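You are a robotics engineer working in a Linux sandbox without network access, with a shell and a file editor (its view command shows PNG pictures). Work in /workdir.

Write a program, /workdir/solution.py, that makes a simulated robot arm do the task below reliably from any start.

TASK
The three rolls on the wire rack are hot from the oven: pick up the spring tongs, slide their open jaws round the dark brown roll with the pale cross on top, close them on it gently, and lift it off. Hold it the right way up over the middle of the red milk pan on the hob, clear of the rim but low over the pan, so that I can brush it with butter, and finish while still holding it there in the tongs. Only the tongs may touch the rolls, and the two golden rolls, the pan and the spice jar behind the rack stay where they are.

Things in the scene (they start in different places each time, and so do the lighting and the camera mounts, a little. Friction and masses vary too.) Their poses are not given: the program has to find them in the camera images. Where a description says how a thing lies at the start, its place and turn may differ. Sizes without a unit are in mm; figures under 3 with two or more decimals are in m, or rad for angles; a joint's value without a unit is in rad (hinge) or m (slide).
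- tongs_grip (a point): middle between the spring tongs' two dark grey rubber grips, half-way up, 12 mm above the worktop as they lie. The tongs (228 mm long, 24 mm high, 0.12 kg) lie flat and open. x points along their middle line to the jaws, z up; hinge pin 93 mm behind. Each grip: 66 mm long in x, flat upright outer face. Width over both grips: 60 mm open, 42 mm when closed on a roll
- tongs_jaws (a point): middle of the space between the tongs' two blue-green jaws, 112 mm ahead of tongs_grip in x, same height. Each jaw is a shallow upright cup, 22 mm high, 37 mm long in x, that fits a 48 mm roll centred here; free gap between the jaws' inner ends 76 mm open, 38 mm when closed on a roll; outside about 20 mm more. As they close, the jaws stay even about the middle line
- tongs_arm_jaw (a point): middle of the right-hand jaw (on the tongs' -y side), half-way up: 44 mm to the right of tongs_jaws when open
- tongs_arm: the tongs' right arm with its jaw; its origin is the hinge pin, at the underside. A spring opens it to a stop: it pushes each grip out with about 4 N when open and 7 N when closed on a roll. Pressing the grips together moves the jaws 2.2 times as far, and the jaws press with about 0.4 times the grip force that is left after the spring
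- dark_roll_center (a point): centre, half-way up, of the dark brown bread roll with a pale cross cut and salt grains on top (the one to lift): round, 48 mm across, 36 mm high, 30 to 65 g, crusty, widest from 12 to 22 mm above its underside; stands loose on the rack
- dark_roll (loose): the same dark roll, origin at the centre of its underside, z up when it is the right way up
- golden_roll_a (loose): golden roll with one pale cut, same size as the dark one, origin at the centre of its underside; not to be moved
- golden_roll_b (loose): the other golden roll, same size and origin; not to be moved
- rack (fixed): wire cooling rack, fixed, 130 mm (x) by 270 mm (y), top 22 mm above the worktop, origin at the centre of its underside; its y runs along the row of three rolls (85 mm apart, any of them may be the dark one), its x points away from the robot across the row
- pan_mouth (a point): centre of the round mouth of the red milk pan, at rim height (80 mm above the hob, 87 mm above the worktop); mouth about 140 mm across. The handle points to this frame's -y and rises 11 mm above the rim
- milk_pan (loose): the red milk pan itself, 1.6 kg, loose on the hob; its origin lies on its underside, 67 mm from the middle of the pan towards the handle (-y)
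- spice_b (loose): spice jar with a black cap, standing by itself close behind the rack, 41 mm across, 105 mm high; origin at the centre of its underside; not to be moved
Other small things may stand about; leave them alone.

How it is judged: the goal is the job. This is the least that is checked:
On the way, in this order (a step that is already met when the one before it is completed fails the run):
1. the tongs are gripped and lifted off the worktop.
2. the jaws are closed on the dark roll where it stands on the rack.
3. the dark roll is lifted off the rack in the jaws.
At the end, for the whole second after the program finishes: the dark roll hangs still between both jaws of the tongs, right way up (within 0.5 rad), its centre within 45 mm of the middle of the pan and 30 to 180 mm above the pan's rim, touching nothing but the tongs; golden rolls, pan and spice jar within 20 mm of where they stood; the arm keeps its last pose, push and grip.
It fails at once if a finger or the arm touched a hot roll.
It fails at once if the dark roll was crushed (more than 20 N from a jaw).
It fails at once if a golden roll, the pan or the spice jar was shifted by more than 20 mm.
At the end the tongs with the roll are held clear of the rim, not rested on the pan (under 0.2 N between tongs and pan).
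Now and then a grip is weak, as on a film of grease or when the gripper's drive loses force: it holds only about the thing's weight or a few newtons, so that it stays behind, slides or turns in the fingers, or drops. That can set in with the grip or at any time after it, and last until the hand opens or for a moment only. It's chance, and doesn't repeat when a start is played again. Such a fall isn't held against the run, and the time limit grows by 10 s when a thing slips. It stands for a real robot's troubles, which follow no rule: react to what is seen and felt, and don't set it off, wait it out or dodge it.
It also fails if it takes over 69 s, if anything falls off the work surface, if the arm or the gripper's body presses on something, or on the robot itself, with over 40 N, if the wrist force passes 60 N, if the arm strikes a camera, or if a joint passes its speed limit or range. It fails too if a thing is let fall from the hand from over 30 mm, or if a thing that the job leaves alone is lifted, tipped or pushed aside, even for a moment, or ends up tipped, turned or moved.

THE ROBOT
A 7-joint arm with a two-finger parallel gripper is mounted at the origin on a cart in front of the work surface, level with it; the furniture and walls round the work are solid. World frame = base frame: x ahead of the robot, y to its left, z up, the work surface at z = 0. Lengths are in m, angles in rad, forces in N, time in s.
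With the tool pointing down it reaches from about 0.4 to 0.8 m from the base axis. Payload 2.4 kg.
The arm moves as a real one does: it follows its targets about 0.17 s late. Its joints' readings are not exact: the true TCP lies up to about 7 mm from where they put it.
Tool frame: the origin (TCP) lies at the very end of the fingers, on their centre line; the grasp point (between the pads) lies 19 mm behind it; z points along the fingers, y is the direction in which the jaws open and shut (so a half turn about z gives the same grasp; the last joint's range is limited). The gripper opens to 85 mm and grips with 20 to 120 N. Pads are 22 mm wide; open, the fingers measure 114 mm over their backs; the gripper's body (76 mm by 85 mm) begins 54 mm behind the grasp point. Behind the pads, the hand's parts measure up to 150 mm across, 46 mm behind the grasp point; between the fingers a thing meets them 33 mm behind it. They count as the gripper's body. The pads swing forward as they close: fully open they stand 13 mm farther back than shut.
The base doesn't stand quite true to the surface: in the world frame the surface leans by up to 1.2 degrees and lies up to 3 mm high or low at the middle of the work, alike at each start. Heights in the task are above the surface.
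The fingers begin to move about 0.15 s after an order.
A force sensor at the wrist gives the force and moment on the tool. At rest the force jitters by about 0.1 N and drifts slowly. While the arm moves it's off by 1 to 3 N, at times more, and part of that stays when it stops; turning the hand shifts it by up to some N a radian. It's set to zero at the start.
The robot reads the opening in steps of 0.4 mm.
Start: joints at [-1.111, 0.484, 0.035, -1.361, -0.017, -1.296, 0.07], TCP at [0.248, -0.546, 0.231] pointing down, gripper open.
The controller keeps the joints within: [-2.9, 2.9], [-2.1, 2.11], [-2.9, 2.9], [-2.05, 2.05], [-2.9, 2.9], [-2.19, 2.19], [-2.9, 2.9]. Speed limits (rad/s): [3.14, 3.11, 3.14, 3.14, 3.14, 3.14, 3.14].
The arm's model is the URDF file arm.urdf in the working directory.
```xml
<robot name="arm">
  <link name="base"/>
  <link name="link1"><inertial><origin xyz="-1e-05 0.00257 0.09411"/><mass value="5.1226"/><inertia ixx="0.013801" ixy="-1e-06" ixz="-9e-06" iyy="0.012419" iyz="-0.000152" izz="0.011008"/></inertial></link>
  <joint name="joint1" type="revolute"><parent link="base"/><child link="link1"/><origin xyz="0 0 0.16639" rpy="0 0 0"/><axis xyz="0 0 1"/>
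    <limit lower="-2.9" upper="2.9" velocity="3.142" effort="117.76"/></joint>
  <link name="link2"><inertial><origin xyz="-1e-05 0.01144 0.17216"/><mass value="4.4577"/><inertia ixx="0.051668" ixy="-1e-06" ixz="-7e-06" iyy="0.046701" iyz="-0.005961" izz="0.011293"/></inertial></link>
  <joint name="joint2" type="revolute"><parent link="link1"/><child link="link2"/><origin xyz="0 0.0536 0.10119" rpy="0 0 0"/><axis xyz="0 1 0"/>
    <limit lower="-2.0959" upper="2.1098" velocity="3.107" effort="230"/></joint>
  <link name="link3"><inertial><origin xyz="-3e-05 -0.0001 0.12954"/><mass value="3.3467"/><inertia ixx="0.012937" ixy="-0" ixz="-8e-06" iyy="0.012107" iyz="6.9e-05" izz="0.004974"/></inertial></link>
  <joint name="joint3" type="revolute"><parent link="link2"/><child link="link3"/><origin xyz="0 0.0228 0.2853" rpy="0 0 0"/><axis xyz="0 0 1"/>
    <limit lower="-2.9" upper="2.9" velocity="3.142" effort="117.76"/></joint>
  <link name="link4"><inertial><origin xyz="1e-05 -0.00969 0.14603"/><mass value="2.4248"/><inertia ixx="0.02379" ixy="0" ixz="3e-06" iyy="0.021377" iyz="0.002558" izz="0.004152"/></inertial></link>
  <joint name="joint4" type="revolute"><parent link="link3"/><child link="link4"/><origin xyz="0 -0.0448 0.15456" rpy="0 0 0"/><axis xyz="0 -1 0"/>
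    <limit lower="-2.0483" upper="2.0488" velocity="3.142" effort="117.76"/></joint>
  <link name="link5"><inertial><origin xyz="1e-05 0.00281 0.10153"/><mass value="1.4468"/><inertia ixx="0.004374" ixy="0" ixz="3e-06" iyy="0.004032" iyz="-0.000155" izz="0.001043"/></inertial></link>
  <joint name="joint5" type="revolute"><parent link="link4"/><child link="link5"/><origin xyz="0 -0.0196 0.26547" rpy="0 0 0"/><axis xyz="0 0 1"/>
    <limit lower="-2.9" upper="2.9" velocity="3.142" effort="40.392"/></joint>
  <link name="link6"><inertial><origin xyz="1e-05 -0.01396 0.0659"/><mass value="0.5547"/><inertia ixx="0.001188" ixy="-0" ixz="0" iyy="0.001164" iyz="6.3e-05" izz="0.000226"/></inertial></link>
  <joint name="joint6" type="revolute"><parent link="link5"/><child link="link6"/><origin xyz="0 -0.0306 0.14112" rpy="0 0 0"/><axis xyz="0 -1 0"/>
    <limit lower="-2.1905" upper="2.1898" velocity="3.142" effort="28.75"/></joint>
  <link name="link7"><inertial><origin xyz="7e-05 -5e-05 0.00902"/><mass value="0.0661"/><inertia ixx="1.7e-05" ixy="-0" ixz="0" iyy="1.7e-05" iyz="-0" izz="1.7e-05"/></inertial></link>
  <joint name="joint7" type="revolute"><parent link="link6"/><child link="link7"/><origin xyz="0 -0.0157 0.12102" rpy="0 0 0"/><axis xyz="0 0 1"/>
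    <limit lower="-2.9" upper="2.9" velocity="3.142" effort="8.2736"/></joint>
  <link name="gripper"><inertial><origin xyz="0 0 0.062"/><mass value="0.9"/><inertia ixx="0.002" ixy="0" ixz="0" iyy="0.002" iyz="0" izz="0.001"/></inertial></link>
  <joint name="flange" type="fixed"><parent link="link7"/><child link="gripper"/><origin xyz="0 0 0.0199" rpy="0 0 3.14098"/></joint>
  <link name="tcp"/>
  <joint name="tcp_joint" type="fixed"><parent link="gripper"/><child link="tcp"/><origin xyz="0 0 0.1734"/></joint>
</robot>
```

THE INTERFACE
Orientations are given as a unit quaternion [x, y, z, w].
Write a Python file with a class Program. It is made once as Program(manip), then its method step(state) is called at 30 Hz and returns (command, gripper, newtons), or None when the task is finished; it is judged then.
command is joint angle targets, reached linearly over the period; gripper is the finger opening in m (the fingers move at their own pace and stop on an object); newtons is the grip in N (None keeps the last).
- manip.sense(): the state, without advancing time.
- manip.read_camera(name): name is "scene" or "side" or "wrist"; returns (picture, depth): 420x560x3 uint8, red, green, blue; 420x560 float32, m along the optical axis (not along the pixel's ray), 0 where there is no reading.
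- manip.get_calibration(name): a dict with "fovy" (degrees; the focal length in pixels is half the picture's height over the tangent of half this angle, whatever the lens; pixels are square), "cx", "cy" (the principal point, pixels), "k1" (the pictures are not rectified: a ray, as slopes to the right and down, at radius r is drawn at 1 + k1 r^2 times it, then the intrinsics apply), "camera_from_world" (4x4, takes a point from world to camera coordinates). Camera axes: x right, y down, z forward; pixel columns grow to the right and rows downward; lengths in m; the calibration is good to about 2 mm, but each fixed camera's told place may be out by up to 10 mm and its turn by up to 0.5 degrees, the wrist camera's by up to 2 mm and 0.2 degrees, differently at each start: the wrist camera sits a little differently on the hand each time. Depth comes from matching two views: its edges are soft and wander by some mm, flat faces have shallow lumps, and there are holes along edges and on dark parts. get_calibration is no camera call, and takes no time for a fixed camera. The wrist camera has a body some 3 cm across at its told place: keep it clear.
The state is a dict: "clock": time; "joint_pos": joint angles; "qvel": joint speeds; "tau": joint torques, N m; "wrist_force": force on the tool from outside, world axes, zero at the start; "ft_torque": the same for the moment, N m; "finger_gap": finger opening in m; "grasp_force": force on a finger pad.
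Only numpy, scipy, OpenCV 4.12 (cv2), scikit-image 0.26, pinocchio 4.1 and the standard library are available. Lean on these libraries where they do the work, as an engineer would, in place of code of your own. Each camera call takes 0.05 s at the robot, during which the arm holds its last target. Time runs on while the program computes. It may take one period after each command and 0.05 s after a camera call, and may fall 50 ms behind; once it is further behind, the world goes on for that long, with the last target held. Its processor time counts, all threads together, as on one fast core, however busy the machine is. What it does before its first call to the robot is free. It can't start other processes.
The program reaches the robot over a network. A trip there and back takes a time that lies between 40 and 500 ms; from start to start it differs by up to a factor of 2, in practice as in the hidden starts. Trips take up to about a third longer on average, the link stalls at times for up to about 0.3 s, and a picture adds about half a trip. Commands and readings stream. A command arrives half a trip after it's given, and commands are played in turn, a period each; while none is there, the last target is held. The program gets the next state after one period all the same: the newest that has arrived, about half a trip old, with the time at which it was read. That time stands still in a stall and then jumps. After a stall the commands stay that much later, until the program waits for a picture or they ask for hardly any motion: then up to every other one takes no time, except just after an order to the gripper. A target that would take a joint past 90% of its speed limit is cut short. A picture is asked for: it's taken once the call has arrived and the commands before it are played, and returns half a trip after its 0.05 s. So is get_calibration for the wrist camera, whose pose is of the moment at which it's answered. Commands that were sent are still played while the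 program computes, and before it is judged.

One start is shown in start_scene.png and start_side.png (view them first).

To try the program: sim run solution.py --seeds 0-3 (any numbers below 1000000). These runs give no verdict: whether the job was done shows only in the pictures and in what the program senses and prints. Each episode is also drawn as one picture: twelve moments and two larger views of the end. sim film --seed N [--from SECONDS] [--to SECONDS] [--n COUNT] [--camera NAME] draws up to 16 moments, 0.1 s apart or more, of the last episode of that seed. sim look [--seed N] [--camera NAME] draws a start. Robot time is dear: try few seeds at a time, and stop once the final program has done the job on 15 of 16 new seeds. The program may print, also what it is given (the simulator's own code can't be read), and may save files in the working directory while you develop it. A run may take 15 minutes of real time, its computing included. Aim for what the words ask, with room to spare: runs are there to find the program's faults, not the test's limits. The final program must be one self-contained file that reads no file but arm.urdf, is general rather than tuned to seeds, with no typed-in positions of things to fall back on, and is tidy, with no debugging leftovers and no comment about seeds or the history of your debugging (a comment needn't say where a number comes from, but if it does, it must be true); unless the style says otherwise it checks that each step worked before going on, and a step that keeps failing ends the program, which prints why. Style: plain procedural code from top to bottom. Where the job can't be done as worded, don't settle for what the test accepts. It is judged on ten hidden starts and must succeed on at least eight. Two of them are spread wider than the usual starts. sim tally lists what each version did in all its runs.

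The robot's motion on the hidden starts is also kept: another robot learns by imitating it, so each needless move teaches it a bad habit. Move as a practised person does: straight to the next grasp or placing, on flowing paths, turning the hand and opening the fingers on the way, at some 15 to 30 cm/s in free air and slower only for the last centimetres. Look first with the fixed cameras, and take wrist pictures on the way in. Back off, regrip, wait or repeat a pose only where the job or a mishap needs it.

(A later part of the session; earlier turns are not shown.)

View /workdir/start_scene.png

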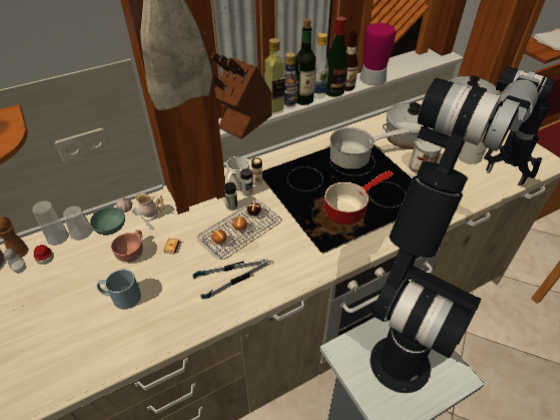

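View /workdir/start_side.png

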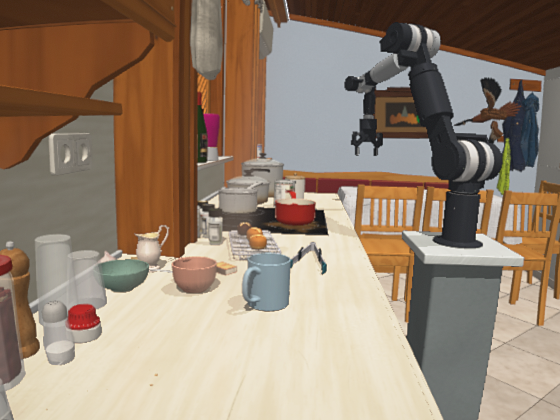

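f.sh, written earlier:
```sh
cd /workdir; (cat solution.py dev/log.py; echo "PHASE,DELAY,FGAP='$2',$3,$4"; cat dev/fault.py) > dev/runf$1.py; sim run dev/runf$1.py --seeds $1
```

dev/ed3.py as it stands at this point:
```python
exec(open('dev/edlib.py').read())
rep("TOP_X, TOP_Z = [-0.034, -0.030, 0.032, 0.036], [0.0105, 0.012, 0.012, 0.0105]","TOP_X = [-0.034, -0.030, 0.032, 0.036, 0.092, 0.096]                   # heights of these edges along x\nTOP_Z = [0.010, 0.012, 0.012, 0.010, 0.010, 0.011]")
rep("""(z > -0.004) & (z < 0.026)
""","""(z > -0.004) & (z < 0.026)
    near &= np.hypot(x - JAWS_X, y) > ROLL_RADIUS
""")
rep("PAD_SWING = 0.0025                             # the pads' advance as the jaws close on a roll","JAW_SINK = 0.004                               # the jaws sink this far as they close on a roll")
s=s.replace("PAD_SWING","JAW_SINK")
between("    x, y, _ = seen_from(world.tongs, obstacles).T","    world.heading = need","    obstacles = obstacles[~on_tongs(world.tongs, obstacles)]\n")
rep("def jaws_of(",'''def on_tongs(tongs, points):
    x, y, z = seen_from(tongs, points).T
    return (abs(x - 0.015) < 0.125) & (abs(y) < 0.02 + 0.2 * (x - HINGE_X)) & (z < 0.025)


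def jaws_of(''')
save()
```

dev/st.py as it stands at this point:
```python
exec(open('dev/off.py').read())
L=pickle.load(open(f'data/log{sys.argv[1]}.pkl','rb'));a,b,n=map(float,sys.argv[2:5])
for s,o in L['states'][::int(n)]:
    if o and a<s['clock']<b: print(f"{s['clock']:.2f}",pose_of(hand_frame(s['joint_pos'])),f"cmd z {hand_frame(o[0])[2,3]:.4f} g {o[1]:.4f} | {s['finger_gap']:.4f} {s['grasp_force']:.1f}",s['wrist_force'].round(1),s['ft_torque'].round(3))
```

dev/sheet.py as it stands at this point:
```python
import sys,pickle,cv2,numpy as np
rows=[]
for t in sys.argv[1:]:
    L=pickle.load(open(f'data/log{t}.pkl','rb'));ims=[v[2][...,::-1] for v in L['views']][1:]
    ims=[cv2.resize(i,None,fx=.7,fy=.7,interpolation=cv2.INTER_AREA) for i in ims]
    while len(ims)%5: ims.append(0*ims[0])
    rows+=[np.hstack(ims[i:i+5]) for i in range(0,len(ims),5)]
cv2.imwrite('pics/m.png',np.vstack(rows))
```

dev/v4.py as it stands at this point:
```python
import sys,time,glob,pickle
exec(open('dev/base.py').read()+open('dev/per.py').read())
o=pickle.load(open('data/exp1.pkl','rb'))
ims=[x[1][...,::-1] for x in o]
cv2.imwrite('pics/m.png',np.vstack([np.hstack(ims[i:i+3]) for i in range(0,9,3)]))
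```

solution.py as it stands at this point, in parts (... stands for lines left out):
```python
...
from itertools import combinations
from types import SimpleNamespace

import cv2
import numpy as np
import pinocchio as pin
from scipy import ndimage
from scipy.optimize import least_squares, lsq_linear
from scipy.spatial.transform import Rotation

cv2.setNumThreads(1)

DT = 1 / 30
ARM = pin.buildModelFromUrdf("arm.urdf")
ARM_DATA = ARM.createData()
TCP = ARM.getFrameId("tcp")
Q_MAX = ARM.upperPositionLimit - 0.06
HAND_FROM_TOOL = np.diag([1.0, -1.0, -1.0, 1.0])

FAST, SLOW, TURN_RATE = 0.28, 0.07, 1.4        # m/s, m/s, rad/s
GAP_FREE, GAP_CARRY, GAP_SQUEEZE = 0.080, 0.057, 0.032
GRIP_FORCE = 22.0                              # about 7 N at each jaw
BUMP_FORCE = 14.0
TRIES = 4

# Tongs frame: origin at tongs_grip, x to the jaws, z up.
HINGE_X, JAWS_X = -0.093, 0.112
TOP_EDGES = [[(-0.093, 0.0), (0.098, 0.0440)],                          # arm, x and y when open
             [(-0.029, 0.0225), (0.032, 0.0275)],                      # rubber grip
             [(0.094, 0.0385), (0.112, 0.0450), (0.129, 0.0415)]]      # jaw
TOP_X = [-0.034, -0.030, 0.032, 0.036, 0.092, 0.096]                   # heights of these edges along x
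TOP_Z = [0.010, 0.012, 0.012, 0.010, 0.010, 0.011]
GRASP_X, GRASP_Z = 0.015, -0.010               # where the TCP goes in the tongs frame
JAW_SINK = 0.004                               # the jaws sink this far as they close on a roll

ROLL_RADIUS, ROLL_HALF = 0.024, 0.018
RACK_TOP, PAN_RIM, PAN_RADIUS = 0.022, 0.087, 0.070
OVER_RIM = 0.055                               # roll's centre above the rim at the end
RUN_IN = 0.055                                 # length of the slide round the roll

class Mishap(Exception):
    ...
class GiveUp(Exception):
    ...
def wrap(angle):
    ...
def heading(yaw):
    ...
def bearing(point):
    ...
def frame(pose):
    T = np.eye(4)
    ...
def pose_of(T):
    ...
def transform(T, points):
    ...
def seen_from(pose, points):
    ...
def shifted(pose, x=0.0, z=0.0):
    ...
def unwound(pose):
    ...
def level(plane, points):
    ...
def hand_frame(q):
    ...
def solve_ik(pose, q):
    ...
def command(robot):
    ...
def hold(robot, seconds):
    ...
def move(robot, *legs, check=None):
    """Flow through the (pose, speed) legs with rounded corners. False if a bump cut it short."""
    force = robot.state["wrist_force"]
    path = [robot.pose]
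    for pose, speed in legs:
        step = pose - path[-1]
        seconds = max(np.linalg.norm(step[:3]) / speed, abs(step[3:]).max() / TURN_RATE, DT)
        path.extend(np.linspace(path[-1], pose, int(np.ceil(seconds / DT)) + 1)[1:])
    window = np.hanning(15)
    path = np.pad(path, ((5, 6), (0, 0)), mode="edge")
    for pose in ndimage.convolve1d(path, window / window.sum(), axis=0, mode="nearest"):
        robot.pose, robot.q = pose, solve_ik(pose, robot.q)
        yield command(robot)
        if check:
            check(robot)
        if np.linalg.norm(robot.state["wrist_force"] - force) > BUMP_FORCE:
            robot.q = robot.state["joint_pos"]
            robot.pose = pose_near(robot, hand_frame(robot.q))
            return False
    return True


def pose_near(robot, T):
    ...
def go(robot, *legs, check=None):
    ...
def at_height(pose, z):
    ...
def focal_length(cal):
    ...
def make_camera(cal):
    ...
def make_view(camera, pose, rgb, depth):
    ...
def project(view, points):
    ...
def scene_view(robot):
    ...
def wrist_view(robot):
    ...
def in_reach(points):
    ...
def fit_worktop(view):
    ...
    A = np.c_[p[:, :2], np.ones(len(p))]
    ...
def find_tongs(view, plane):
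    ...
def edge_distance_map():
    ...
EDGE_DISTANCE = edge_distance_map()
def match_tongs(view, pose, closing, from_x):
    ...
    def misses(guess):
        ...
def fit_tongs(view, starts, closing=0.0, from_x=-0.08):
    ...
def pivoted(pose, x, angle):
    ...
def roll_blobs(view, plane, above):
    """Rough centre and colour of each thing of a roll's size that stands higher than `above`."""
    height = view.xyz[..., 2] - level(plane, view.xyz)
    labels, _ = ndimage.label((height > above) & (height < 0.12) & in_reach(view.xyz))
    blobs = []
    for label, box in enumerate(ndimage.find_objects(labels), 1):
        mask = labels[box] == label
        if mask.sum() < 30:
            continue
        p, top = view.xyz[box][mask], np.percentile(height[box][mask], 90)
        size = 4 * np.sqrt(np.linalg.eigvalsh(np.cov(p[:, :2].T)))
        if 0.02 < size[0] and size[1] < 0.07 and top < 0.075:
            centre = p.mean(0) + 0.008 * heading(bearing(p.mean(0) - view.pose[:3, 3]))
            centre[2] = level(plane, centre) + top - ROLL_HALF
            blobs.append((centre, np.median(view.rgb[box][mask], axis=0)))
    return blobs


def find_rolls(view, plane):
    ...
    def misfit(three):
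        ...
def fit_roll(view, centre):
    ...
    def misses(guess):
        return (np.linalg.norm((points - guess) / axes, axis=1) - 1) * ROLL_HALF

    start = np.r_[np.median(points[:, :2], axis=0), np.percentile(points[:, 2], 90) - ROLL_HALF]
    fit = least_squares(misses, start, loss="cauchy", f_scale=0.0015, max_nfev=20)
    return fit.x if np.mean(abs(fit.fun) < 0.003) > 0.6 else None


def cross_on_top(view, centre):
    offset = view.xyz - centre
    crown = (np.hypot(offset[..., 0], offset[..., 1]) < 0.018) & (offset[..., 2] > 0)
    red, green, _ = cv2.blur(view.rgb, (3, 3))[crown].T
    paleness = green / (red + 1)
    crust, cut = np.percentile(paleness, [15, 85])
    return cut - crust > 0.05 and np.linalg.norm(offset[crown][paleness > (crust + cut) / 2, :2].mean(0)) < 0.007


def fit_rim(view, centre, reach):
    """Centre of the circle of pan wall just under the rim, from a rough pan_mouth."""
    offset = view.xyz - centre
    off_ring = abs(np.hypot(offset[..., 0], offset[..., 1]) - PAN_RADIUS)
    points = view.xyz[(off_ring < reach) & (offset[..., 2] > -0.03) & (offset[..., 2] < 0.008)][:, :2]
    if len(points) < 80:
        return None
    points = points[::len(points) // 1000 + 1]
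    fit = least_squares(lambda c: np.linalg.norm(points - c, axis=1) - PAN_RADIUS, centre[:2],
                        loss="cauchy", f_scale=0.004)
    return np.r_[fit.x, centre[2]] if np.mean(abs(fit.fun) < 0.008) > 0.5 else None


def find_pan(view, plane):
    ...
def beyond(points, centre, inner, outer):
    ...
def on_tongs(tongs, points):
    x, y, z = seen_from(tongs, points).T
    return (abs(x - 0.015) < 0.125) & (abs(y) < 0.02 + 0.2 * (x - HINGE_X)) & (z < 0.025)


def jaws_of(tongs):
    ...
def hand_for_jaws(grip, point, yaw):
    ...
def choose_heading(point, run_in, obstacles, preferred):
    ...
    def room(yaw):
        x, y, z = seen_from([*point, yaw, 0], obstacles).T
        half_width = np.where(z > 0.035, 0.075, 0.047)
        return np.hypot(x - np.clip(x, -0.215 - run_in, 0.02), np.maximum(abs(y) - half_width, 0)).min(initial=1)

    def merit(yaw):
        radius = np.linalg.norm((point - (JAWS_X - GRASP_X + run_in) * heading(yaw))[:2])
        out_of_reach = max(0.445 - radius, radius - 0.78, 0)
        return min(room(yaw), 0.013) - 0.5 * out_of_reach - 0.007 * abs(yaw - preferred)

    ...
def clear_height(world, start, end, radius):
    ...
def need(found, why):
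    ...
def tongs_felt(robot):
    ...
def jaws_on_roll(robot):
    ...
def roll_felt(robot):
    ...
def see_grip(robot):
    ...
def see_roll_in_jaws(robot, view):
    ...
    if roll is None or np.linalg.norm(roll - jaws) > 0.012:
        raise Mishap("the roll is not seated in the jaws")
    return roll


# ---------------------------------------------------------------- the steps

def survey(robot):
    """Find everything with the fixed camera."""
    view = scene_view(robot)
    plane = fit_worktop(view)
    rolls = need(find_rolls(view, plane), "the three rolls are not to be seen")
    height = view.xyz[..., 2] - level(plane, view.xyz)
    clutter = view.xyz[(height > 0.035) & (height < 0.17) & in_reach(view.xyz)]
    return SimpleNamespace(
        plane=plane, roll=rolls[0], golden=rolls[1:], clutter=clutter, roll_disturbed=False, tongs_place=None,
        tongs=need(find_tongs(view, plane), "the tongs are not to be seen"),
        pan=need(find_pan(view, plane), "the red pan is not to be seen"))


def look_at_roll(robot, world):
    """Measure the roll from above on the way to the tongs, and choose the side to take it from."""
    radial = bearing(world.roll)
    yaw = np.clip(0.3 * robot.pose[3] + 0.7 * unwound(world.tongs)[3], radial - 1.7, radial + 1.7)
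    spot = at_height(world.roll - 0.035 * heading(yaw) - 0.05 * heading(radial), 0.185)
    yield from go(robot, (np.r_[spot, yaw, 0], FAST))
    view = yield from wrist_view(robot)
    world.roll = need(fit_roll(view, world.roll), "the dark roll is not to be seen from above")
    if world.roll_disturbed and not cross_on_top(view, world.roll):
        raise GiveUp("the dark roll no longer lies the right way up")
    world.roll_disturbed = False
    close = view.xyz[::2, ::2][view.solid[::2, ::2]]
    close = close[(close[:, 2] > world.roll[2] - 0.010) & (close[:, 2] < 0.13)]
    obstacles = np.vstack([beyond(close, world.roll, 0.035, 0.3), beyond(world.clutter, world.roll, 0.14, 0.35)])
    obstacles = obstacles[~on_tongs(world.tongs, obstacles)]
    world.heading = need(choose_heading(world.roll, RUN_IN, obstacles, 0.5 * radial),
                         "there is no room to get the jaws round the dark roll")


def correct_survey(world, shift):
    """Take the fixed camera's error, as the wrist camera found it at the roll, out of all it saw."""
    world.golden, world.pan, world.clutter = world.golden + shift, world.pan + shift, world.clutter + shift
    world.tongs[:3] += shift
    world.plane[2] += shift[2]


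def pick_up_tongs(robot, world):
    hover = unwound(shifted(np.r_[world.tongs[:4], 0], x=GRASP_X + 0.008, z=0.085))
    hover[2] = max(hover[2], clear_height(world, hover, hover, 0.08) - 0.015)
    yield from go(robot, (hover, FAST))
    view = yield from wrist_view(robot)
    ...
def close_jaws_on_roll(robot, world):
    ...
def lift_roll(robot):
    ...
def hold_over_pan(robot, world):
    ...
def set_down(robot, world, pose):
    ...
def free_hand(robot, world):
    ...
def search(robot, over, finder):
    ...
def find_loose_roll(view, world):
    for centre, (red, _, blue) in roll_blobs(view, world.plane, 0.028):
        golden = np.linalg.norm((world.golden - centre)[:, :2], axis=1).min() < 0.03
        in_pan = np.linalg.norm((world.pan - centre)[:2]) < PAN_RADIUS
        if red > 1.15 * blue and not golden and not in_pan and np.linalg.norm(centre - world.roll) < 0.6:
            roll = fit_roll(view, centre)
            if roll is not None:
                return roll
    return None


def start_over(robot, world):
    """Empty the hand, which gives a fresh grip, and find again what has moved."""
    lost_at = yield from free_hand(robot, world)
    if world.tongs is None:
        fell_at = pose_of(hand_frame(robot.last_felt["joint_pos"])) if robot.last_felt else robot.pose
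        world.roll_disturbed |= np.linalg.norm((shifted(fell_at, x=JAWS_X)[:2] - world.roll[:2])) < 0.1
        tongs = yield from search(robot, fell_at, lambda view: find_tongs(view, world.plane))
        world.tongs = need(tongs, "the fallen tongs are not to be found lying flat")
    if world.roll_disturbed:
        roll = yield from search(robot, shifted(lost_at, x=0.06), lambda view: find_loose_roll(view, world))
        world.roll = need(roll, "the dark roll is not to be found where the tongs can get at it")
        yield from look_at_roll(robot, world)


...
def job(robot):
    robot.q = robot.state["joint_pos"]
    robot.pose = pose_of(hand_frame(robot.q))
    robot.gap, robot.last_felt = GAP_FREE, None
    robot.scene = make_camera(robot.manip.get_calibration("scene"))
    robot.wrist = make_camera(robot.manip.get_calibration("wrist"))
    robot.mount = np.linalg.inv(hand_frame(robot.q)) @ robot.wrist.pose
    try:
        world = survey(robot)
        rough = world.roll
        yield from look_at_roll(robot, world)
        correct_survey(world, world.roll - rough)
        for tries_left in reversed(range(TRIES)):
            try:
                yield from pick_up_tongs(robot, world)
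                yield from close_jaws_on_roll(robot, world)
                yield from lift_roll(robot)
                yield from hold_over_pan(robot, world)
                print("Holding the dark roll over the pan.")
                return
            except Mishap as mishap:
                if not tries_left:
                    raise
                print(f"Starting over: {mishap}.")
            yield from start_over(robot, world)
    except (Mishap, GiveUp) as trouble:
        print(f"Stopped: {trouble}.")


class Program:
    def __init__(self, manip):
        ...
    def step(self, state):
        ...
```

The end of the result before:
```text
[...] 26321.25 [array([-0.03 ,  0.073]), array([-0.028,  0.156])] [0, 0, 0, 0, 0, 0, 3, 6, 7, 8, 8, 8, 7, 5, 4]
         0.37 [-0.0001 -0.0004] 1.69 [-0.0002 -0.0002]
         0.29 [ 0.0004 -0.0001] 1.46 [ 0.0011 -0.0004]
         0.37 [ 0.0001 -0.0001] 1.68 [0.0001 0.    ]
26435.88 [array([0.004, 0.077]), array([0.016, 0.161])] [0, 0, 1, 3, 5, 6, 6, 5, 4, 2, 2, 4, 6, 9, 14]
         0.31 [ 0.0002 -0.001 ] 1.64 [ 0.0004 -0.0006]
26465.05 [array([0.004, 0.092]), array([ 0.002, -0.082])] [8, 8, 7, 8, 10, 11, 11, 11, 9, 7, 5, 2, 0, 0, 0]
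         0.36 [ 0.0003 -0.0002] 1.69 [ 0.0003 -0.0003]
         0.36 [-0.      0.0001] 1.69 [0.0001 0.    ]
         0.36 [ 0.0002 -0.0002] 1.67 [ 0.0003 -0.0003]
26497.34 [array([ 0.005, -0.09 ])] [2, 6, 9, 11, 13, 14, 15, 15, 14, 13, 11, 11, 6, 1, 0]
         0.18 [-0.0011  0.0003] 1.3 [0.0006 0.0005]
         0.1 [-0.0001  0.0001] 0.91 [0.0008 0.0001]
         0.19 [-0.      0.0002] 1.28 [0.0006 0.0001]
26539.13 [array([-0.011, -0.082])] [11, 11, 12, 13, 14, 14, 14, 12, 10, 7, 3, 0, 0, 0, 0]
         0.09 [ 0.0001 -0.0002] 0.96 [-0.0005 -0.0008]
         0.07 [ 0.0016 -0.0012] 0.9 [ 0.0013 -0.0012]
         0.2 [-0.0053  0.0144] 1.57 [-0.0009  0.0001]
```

```bash
cd /workdir; cat > dev/ed4.py <<'E'
exec(open('dev/edlib.py').read())
rep("0.080, 0.057, 0.032","0.080, 0.055, 0.032")
rep("JAW_SINK = 0.004 ","JAW_SINK = 0.0035")
rep("0.075, 0.047)","0.075, 0.043)")
rep("min(room(yaw), 0.013) - 0.5 * out_of_reach - 0.007 *","min(room(yaw), 0.012) - 0.5 * out_of_reach - 0.009 *")
between("def cross_on_top","def fit_rim",'''def cross_on_top(view, centre):
    """Whether the roll's crown shows pale marks that are centred on it."""
    offset = view.xyz - centre
    crown = (np.hypot(offset[..., 0], offset[..., 1]) < 0.018) & (offset[..., 2] > 0)
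    paleness = np.log1p(cv2.blur(view.rgb[..., 1], (3, 3))[crown])
    crust, cut = np.percentile(paleness, [15, 85])
    return cut - crust > 0.4 and np.linalg.norm(offset[crown][paleness > (crust + cut) / 2, :2].mean(0)) < 0.008


''')
rep("(x - HINGE_X)) & (z < 0.025)","(x - HINGE_X)) & (z < 0.05)")
between("def look_at_roll","def correct_survey",'''def look_at_roll(robot, world):
    """Measure the roll from above on the way to the tongs, and choose the side to take it from.

    False if it is not where it was thought to be.
    """
    radial = bearing(world.roll)
    yaw = np.clip(0.3 * robot.pose[3] + 0.7 * unwound(world.tongs)[3], radial - 1.7, radial + 1.7)
    spot = at_height(world.roll - 0.035 * heading(yaw) - 0.05 * heading(radial), 0.185)
    yield from go(robot, (at_height(robot.pose, max(robot.pose[2], 0.14)), 0.2), (np.r_[spot, yaw, 0], FAST))
    view = yield from wrist_view(robot)
    roll = fit_roll(view, world.roll)
    if roll is None:
        return False
    if world.roll_disturbed and not cross_on_top(view, roll):
        raise GiveUp("the dark roll no longer lies the right way up")
    close = view.xyz[::2, ::2][view.solid[::2, ::2]]
    close = beyond(close[(close[:, 2] > roll[2] - 0.010) & (close[:, 2] < 0.13)], roll, 0.035, 0.3)
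    on_golden = np.linalg.norm((close[:, None] - world.golden)[..., :2], axis=-1).min(1) < 0.03
    obstacles = np.vstack([close[on_golden | ~on_tongs(world.tongs, close)], beyond(world.clutter, roll, 0.14, 0.35)])
    world.heading = need(choose_heading(roll, RUN_IN, obstacles, 0.5 * radial),
                         "there is no room to get the jaws round the dark roll")
    world.roll, world.roll_disturbed = roll, False
    return True


''')
rep('''    if world.roll_disturbed:
        roll = yield from search(robot, shifted(lost_at, x=0.06), lambda view: find_loose_roll(view, world))
        world.roll = need(roll, "the dark roll is not to be found where the tongs can get at it")
        yield from look_at_roll(robot, world)
''','''    for _ in range(3):
        if not world.roll_disturbed or (yield from look_at_roll(robot, world)):
            return
        roll = yield from search(robot, shifted(lost_at, x=0.06), lambda view: find_loose_roll(view, world))
        world.roll = need(roll, "the dark roll is not to be found where the tongs can get at it")
    raise GiveUp("the dark roll does not stay where it is seen")
''')
rep('''        yield from look_at_roll(robot, world)
        correct_survey''','''        if not (yield from look_at_roll(robot, world)):
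            raise GiveUp("the dark roll is not where the fixed camera saw it")
        correct_survey''')
rep(" and np.linalg.norm(centre - world.roll) < 0.6"," and centre[0] < world.golden[:, 0].max() + 0.12")
save()
E
python dev/ed4.py
(sh dev/f.sh 12 close_jaws_on_roll 1.6 0.068;  sh dev/f.sh 13 lift_roll 0.3 0.068; sh dev/f.sh 15 hold_over_pan 0.5 0.055; sh dev/f.sh 16 hold_over_pan 1.5 0.055; sh dev/f.sh 17 close_jaws_on_roll 1.1 0.068) | grep -v -e drawn -e printed
```

```text
seed 12: ran (14.49 s, 0.31 s of it while the program computed)
  peaks (forces smoothed over 0.04 s; joint_speed as a share of its limit): {'wrist_N': 10.67, 'joint_speed': 0.18}
    0.0 find_tongs [0.444  0.32   0.0142 0.9076 0.    ] from   0.076s
    0.0 fit_rim [ 0.5394 -0.1257  0.0873] from [ 0.5321 -0.1284  0.0873]  0.008s
    3.81 fit_roll [0.6214 0.1944 0.0481] from [0.6189 0.1865 0.0419]  0.012s
    3.81 choose_heading 0.146344148455999 from   0.012s
       len 0.210 5.44 fit_tongs [ 0.4509  0.3343  0.0191  0.8932 -0.0154] from   0.028s
    8.9 FAULT [0.467  0.1716 0.0715 0.1463 0.0154]
       len 0.000    len 0.000    len 0.000    len 0.000    len 0.000 9.43 fit_tongs None from   0.120s
    Starting over: the tongs have turned away in the fingers.
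    11.77 find_tongs [0.432  0.168  0.0196 0.1396 0.    ] from   0.064s
    12.87 fit_roll [0.6211 0.1938 0.0486] from [0.6214 0.1944 0.0481]  0.008s
    12.87 cross_on_top True from   0.008s
    12.87 choose_heading None from   0.008s
    Stopped: there is no room to get the jaws round the dark roll.
    log 26627.54 gap 0.08008 f 0.0 [ 0.6626 -0.1322  0.4832]
1 run
seed 13: ran (28.74 s, 0.42 s of it while the program computed)
  peaks (forces smoothed over 0.04 s; joint_speed as a share of its limit): {'wrist_N': 9.05, 'joint_speed': 0.41}
    0.0 find_tongs [0.472  0.352  0.0151 1.6755 0.    ] from   0.078s
    0.0 fit_rim [ 0.5699 -0.2466  0.086 ] from [ 0.5709 -0.2459  0.086 ]  0.008s
    3.73 fit_roll [0.6533 0.1949 0.0491] from [0.6451 0.1909 0.0425]  0.012s
    3.73 choose_heading 0.14382915083649345 from   0.012s
       len 0.210 5.41 fit_tongs [ 0.4762  0.3662  0.0204  1.6736 -0.0133] from   0.028s
       len 0.090 9.87 fit_tongs [ 0.4901  0.1709  0.0636  0.1364 -0.0202] from  grip [-0.0129 -0.0006  0.0083 -0.0079 -0.0339] slip [ 0.0022 -0.0015  0.0008] 0.031s
    12.31 FAULT [0.5549 0.1813 0.0511 0.1517 0.0339]
    Starting over: the jaws are not closed on the roll.
    14.62 find_tongs [0.52   0.176  0.0205 0.0698 0.    ] from   0.076s
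    15.62 fit_roll [0.6524 0.1922 0.0492] from [0.6533 0.1949 0.0491]  0.019s
    15.62 cross_on_top True from   0.003s
    15.62 choose_heading -0.5550726379409703 from   0.012s
       len 0.040    len 0.190 16.68 fit_tongs [ 0.5338  0.1786  0.0293  0.0942 -0.1438] from   0.068s
       len 0.090 20.44 fit_tongs [ 0.5108  0.2791  0.0641 -0.5496 -0.013 ] from  grip [-0.0152 -0.0011  0.0064  0.0063 -0.1571] slip [ 0.0008 -0.0004  0.0001] 0.026s
       len 0.090 23.71 fit_tongs [ 0.557   0.2513  0.0802 -0.5545  0.0147] from  grip [-0.0151 -0.0011  0.0043  0.007  -0.1427] slip [ 0.0004  0.0001 -0.0002] 0.032s
    23.71 fit_roll [0.6506 0.1925 0.0773] from [0.6522 0.1923 0.0785]  0.028s
    23.71 choose_heading -0.39722598293956196 from   0.004s
       len 0.090 27.09 fit_tongs [ 0.4748 -0.1983  0.1482 -0.3972  0.0029] from  grip [-0.0152 -0.001   0.0046  0.0069 -0.1397] slip [-0.      0.0001 -0.    ] 0.024s
    27.09 fit_roll [ 0.5768 -0.2419  0.1467] from [ 0.5781 -0.2417  0.1479]  0.030s
    27.09 fit_rim [ 0.5798 -0.2466  0.0926] from [ 0.5782 -0.2425  0.0926]  0.008s
    Holding the dark roll over the pan.
    log 26672.44 gap 0.041496 f 23.0 [ 0.7007 -0.061  -1.5401]
1 run
seed 15: ran (39.17 s, 0.12 s of it while the program computed)
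  peaks (forces smoothed over 0.04 s; joint_speed as a share of its limit): {'wrist_N': 10.87, 'joint_speed': 0.46}
    0.0 find_tongs [ 0.508  0.22  -0.     1.885  0.   ] from   0.072s
    0.0 fit_rim [ 0.518  -0.2075  0.0689] from [ 0.5154 -0.2039  0.0689]  0.008s
    3.78 fit_roll [0.6202 0.268  0.0464] from [0.6171 0.261  0.0289]  0.012s
    3.78 choose_heading 0.20003657897344432 from   0.016s
       len 0.200 5.17 fit_tongs [ 0.5063  0.2378  0.0166  1.9231 -0.0019] from   0.036s
       len 0.090 9.96 fit_tongs [ 0.4593  0.237   0.0627  0.2026 -0.0191] from  grip [-0.0119  0.0016  0.01    0.0027 -0.021 ] slip [0.0031 0.0019 0.0021] 0.028s
       len 0.085 13.24 fit_tongs [0.5107 0.2455 0.0775 0.2055 0.0153] from  grip [-0.0116  0.0013  0.0079  0.0082 -0.0059] slip [ 0.0003  0.0003 -0.0002] 0.020s
    13.24 fit_roll [0.6196 0.2677 0.0769] from [0.6203 0.2684 0.0758]  0.020s
    13.24 choose_heading -0.3672186053597065 from   0.004s
    13.88 FAULT [0.5221 0.2462 0.1184 0.1969 0.021 ]
    Starting over: the jaws are not closed on the roll.
    20.68 fit_roll None from [0.6202 0.268  0.0464]  0.004s
    22.74 fit_roll [0.4905 0.1733 0.0231] from [0.4861 0.1707 0.0225]  0.012s
    24.41 fit_roll [0.4885 0.1717 0.0234] from [0.4905 0.1733 0.0231]  0.012s
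    24.41 cross_on_top True from   0.008s
    24.41 choose_heading -0.6302183673144086 from   0.012s
       len 0.190 25.9 fit_tongs [ 0.5052  0.2385  0.0175  1.9239 -0.0041] from   0.024s
       len 0.085 31.19 fit_tongs [ 0.3572  0.2701  0.0393 -0.6293 -0.0187] from  grip [-0.012   0.0017  0.009   0.0012 -0.0228] slip [0.003  0.0018 0.0011] 0.039s
       len 0.085 34.26 fit_tongs [ 0.3978  0.2372  0.0545 -0.6229  0.0171] from  grip [-0.0119  0.0013  0.0069  0.0086 -0.0059] slip [ 0.0002  0.0004 -0.0005] 0.022s
    34.26 fit_roll [0.4874 0.1721 0.0535] from [0.4888 0.1719 0.0526]  0.029s
    34.26 choose_heading -0.3672186053597065 from   0.007s
       len 0.090 37.47 fit_tongs [ 0.4163 -0.1588  0.1421 -0.3687  0.    ] from  grip [-0.012   0.0013  0.007   0.0088 -0.005 ] slip [-0.0001  0.     -0.    ] 0.025s
    37.47 fit_roll [ 0.5195 -0.1995  0.143 ] from [ 0.5207 -0.1992  0.1421]  0.023s
    37.47 fit_rim [ 0.5252 -0.1991  0.0865] from [ 0.5211 -0.2004  0.0865]  0.008s
    Holding the dark roll over the pan.
    log 26743.46 gap 0.041496 f 23.3 [-0.6879 -0.0422 -1.1721]
1 run
seed 16: ran (28.0 s, 0.18 s of it while the program computed)
  peaks (forces smoothed over 0.04 s; joint_speed as a share of its limit): {'wrist_N': 8.58, 'joint_speed': 0.49}
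    0.0 find_tongs [ 0.444   0.336   0.0053 -1.4661  0.    ] from   0.075s
    0.0 fit_rim [ 0.4751 -0.2023  0.0721] from [ 0.4757 -0.2013  0.0721]  0.010s
    4.02 fit_roll [0.6606 0.1716 0.0464] from [0.6572 0.1735 0.031 ]  0.008s
    4.02 choose_heading 0.12906753643280883 from   0.016s
       len 0.210 5.59 fit_tongs [ 0.4472  0.3243  0.0178 -1.4595  0.0176] from   0.032s
       len 0.090 10.21 fit_tongs [ 0.4971  0.1501  0.0621  0.1362 -0.0182] from  grip [-0.0126 -0.0004  0.0096  0.0071 -0.0005] slip [0.0022 0.0004 0.0013] 0.032s
       len 0.090 13.47 fit_tongs [0.5494 0.1577 0.0778 0.1239 0.0163] from  grip [-0.0126  0.0002  0.0078  0.0019  0.0157] slip [ 0.     -0.     -0.0001] 0.028s
    13.47 fit_roll [0.6599 0.1708 0.0762] from [0.6605 0.1716 0.076 ]  0.024s
    13.47 choose_heading -1.053336165728583 from   0.004s
    15.24 FAULT [ 0.4734 -0.0256  0.1383 -0.6629 -0.0103]
    Starting over: the jaws are not closed on the roll.
    22.85 fit_roll None from [0.6606 0.1716 0.0464]  0.004s
    25.0 fit_roll [ 0.4701 -0.0523  0.0288] from [ 0.4684 -0.0519  0.0269]  0.012s
    26.42 fit_roll [ 0.4734 -0.0494  0.0295] from [ 0.4701 -0.0523  0.0288]  0.012s
    26.42 cross_on_top False from   0.004s
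    Stopped: the dark roll no longer lies the right way up.
    log 26792.56 gap 0.08008 f 0.0 [-0.8821  0.723  -0.0667]
1 run
seed 17: ran (23.91 s, 0.23 s of it while the program computed)
  peaks (forces smoothed over 0.04 s; joint_speed as a share of its limit): {'wrist_N': 9.4, 'joint_speed': 0.33}
    0.0 find_tongs [0.476  0.192  0.0095 2.0246 0.    ] from   0.067s
    0.0 fit_rim [ 0.677  -0.2192  0.0812] from [ 0.6717 -0.2223  0.0812]  0.008s
    3.5 fit_roll [0.6446 0.0634 0.0462] from [0.6516 0.0745 0.0367]  0.008s
    3.5 choose_heading 0.05694304938389816 from   0.016s
       len 0.205 5.12 fit_tongs [ 0.4633  0.199   0.0167  1.9997 -0.0033] from   0.040s
    8.26 FAULT [0.4638 0.1711 0.0913 1.4909 0.0009]
    Starting over: the tongs have left the fingers.
    11.13 find_tongs [0.46   0.132  0.0184 1.2566 0.    ] from   0.064s
       len 0.215 12.28 fit_tongs [ 0.4657  0.145   0.0165  1.2753 -0.0113] from   0.036s
       len 0.090 16.55 fit_tongs [ 0.4804  0.0546  0.0612  0.0532 -0.0201] from  grip [-0.0125  0.0004  0.0087 -0.0038 -0.0312] slip [ 0.0025 -0.      0.0011] 0.028s
       len 0.090 19.81 fit_tongs [0.5323 0.0569 0.0777 0.0586 0.0195] from  grip [-0.0129  0.0003  0.007  -0.0022 -0.012 ] slip [-0.0003  0.0001 -0.0004] 0.032s
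    19.81 fit_roll [0.6433 0.0626 0.0754] from [0.6441 0.0635 0.0755]  0.024s
    19.81 choose_heading -0.331091971029031 from   0.008s
       len 0.090 22.2 fit_tongs [ 0.564  -0.1934  0.1459 -0.3254 -0.0007] from  grip [-0.0126 -0.0001  0.0069  0.0026 -0.0126] slip [ 0.0002  0.0002 -0.0001] 0.024s
    22.2 fit_roll [ 0.6688 -0.2298  0.1459] from [ 0.6701 -0.2292  0.1459]  0.019s
    22.2 fit_rim [ 0.6708 -0.2286  0.0907] from [ 0.67   -0.2303  0.0907]  0.008s
    Holding the dark roll over the pan.
    log 26837.37 gap 0.04186 f 23.0 [-0.2886  0.3374 -1.3066]
1 run
```

```bash
cd /workdir; cat > dev/t7.py <<'E'
exec(open('dev/off.py').read());ims=[]
for t,T in [('26627.54',[.432,.168,.0196,.1396,0]),('26672.44',[.52,.176,.0205,.0698,0]),('26792.56',None)]:
    L,vs=load(f'data/log{t}.pkl')
    n,i,a,k,r=[c for c in L['calls'] if c[0]=='fit_roll' and vs[c[1]].st['finger_gap']>.07][-1];v=vs[i]
    im=v.rgb.astype('u1')
    if T:
        m=v.solid&(v.xyz[...,2]>r[2]-.01)&(v.xyz[...,2]<.13);p=v.xyz[m]
        im[m]=np.where(on_tongs(np.array(T),p)[:,None],(0,255,0),(255,0,0))
        ims.append(im[...,::-1])
    else: ims+=[vs[i-1].rgb.astype('u1')[...,::-1],im[...,::-1]]
cv2.imwrite('pics/m.png',np.vstack([np.hstack(ims[:2]),np.hstack(ims[2:])]))
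E
python dev/t7.py
```

View /workdir/pics/m.png

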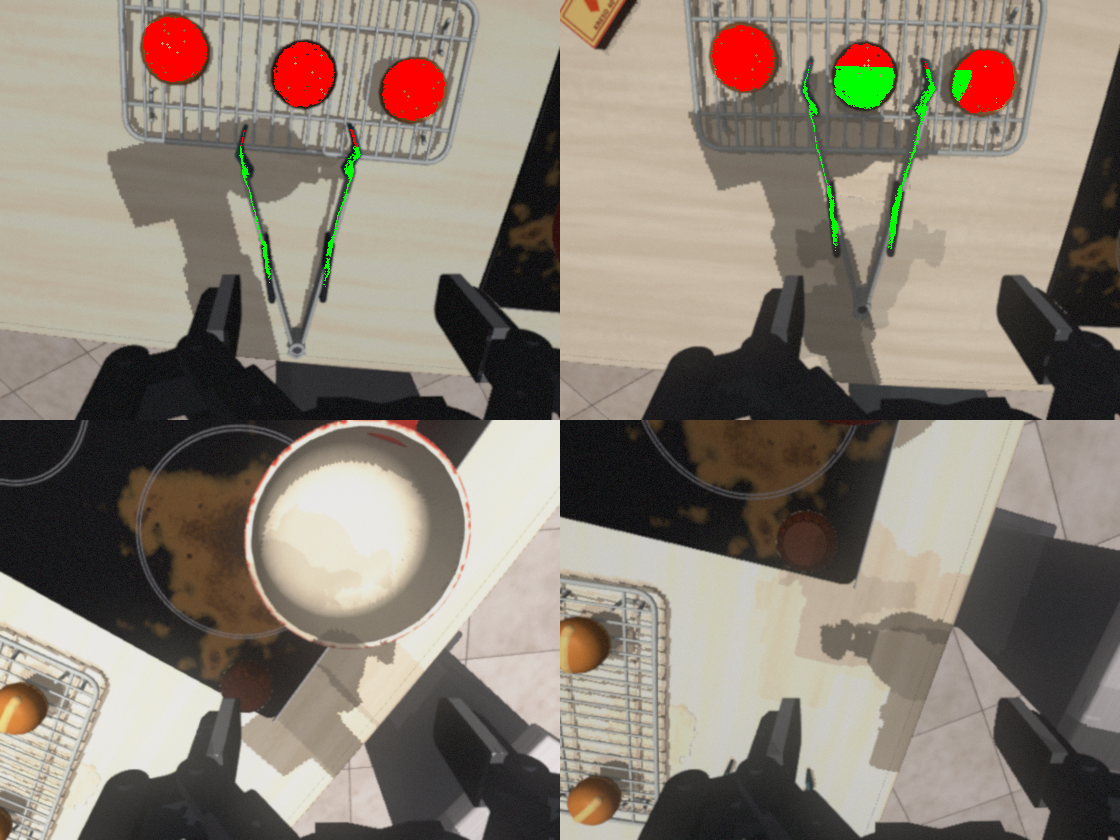

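```bash
cd /workdir; cat > dev/ed5.py <<'E'
exec(open('dev/edlib.py').read())
rep("(abs(x - 0.015) < 0.125)","(x > -0.11) & (x < 0.17)")
rep("BUMP_FORCE = 14.0","BUMP_FORCE = 12.0")
rep('''    force = robot.state["wrist_force"]
''','')
rep('''        robot.pose, robot.q = pose, solve_ik(pose, robot.q)
''','''        step = (pose - robot.pose)[:3]
        robot.pose, robot.q = pose, solve_ik(pose, robot.q)
''')
rep('''np.linalg.norm(robot.state["wrist_force"] - force) > BUMP_FORCE''','''-robot.state["wrist_force"] @ step > BUMP_FORCE * np.linalg.norm(step) + 1e-6''')
rep('''    labels, _ = ndimage.label((height > above) & (height < 0.12) & in_reach(view.xyz))
''','''    standing = (height > above) & (height < 0.08) & in_reach(view.xyz)
    tall = view.xyz[(height > 0.08) & (height < 0.13) & view.solid & in_reach(view.xyz)]
    standing[standing] = KDTree(tall[:, :2]).query(view.xyz[standing][:, :2], distance_upper_bound=0.02)[0] > 0.012
    labels, _ = ndimage.label(standing)
''')
rep("size[1] < 0.07 and top < 0.075","size[1] < 0.07 and top < 0.072")
rep("from scipy.spatial.transform","from scipy.spatial import KDTree\nfrom scipy.spatial.transform")
between("def survey","def look_at_roll",'''def survey(robot):
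    """Find everything with the fixed camera."""
    for _ in range(3):
        view = scene_view(robot)
        plane = fit_worktop(view)
        rolls, tongs, pan = find_rolls(view, plane), find_tongs(view, plane), find_pan(view, plane)
        if rolls is not None and tongs is not None and pan is not None:
            break
    need(rolls, "the three rolls are not to be seen")
    need(tongs, "the tongs are not to be seen")
    need(pan, "the red pan is not to be seen")
    height = view.xyz[..., 2] - level(plane, view.xyz)
    clutter = view.xyz[(height > 0.035) & (height < 0.17) & in_reach(view.xyz)]
    return SimpleNamespace(plane=plane, roll=rolls[0], golden=rolls[1:], tongs=tongs, pan=pan, clutter=clutter,
                           roll_disturbed=False, tongs_place=None)


''')
save()
E
python dev/ed5.py
cat > dev/t8.py <<'E'
exec(open('dev/off.py').read());import time
for f in sorted(glob.glob('data/log*')):
    L=pickle.load(open(f,'rb'));cal,pose,rgb,dep,st,q=L['views'][0];v=make_view(make_camera(cal),pose,rgb,dep);pl=fit_worktop(v);t=time.time()
    r=find_rolls(v,pl);t=time.time()-t;w=[c for c in L['calls'] if c[0]=='fit_roll'][0][4];bl=roll_blobs(v,pl,.036)
    print(f[8:16],len(bl),sorted(int(b[1][0]) for b in bl),r[0]-w,np.linalg.norm(r[1]-r[2]).round(3),round(t,3))
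E
python dev/t8.py; sh dev/f.sh 12 close_jaws_on_roll 1.6 0.068 | grep -v drawn
```

```text
25896.90 3 [53, 178, 179] [-0.0026 -0.0005 -0.0092] 0.167 0.014
25897.28 3 [58, 152, 169] [ 0.0021  0.001  -0.0096] 0.089 0.011
25897.57 4 [103, 135, 167, 185] [-0.0034 -0.0077 -0.0161] 0.097 0.01
25899.09 5 [80, 82, 93, 179, 188] [-0.0078  0.014  -0.0085] 0.08 0.012
25988.28 3 [61, 160, 168] [ 0.0023 -0.0001 -0.0101] 0.086 0.011
25990.26 3 [53, 178, 179] [-0.0024 -0.0004 -0.0093] 0.167 0.01
25991.03 5 [98, 136, 145, 176, 178] [-0.0059 -0.0084 -0.0161] 0.095 0.011
25991.70 5 [80, 82, 93, 179, 188] [-0.0077  0.0143 -0.0085] 0.08 0.01
26016.61 4 [100, 105, 197, 205] [-0.0115 -0.0014 -0.0128] 0.088 0.011
26019.05 4 [91, 168, 186, 193] [-0.0121  0.0017 -0.0062] 0.175 0.011
26020.95 3 [103, 192, 199] [ 0.0095  0.0055 -0.0054] 0.089 0.011
26021.12 3 [88, 206, 217] [ 0.0026 -0.0004 -0.0073] 0.084 0.009
26296.40 4 [99, 155, 173, 182] [-0.0045  0.0036  0.0005] 0.08 0.012
26302.14 3 [87, 207, 212] [ 0.0067 -0.0035 -0.0031] 0.087 0.01
26302.54 3 [74, 192, 205] [-0.0037  0.008  -0.0101] 0.166 0.012
26321.25 4 [100, 105, 197, 205] [-0.0113 -0.0016 -0.0129] 0.088 0.01
26435.88 5 [54, 70, 112, 140, 142] [-0.0076 -0.0049 -0.0135] 0.086 0.011
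26465.05 4 [54, 80, 175, 178] [ 0.0007 -0.0083 -0.0064] 0.178 0.009
26497.34 6 [52, 62, 121, 132, 151, 174] [-0.0081 -0.0048 -0.0065] 0.171 0.011
26539.13 4 [89, 96, 174, 175] [-0.0056  0.0117 -0.0017] 0.08 0.01
26627.54 3 [57, 173, 174] [-0.0025 -0.0079 -0.0062] 0.177 0.009
26672.44 4 [66, 95, 154, 174] [-0.0083 -0.004  -0.0066] 0.168 0.009
26743.46 4 [59, 164, 182, 189] [-0.0031 -0.0071 -0.0175] 0.08 0.01
26792.56 3 [64, 180, 200] [-0.0034  0.0019 -0.0155] 0.169 0.009
26837.37 4 [77, 106, 190, 199] [ 0.007   0.0111 -0.0095] 0.08 0.009
seed 12: ran (24.77 s, 0.47 s of it while the program computed)
  peaks (forces smoothed over 0.04 s; joint_speed as a share of its limit): {'wrist_N': 10.35, 'joint_speed': 0.21}
  printed:
    0.0 find_tongs [0.444  0.32   0.0142 0.9076 0.    ] from   0.067s
    0.0 fit_rim [ 0.5394 -0.1257  0.0873] from [ 0.5321 -0.1284  0.0873]  0.012s
    3.79 fit_roll [0.6216 0.1943 0.0481] from [0.6189 0.1865 0.0419]  0.008s
    3.79 choose_heading 0.146344148455999 from   0.012s
       len 0.220 5.38 fit_tongs [ 0.4514  0.3347  0.0191  0.8941 -0.0161] from   0.032s
    8.87 FAULT [0.4673 0.1715 0.0715 0.1463 0.0161]
       len 0.000    len 0.000    len 0.000    len 0.000    len 0.000 9.38 fit_tongs None from   0.120s
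    Starting over: the tongs have turned away in the fingers.
    11.75 find_tongs [0.432  0.168  0.0197 0.1396 0.    ] from   0.072s
    12.88 fit_roll [0.6211 0.1937 0.0487] from [0.6216 0.1943 0.0481]  0.012s
    12.88 cross_on_top True from   0.008s
    12.88 choose_heading 0.15144725362775993 from   0.012s
       len 0.045    len 0.205 14.14 fit_tongs [ 0.4507  0.1726  0.0268  0.133  -0.1105] from   0.060s
       len 0.095 17.47 fit_tongs [ 0.4587  0.1694  0.0635  0.1494 -0.0175] from  grip [-0.013   0.0002  0.0074 -0.0022 -0.128 ] slip [ 0.0028 -0.      0.001 ] 0.024s
       len 0.090 20.61 fit_tongs [0.5099 0.1768 0.08   0.152  0.0164] from  grip [-0.0132  0.0003  0.0055 -0.0017 -0.112 ] slip [ 0.0001  0.0002 -0.0002] 0.032s
    20.61 fit_roll [0.6192 0.1929 0.0768] from [0.6206 0.1938 0.0782]  0.024s
    20.61 choose_heading -0.21422363926675503 from   0.008s
       len 0.090 23.11 fit_tongs [ 0.4323 -0.0936  0.1486 -0.212  -0.0003] from  grip [-0.0134  0.0002  0.0055  0.0011 -0.1126] slip [-0.0002  0.0002  0.    ] 0.024s
    23.11 fit_roll [ 0.5406 -0.1177  0.1473] from [ 0.5418 -0.1172  0.1487]  0.024s
    23.11 fit_rim [ 0.5412 -0.1239  0.0935] from [ 0.5421 -0.1179  0.0935]  0.008s
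    Holding the dark roll over the pan.
    log 26924.61 gap 0.04186 f 22.8 [-0.3957  0.0302 -1.2149]
1 run
```

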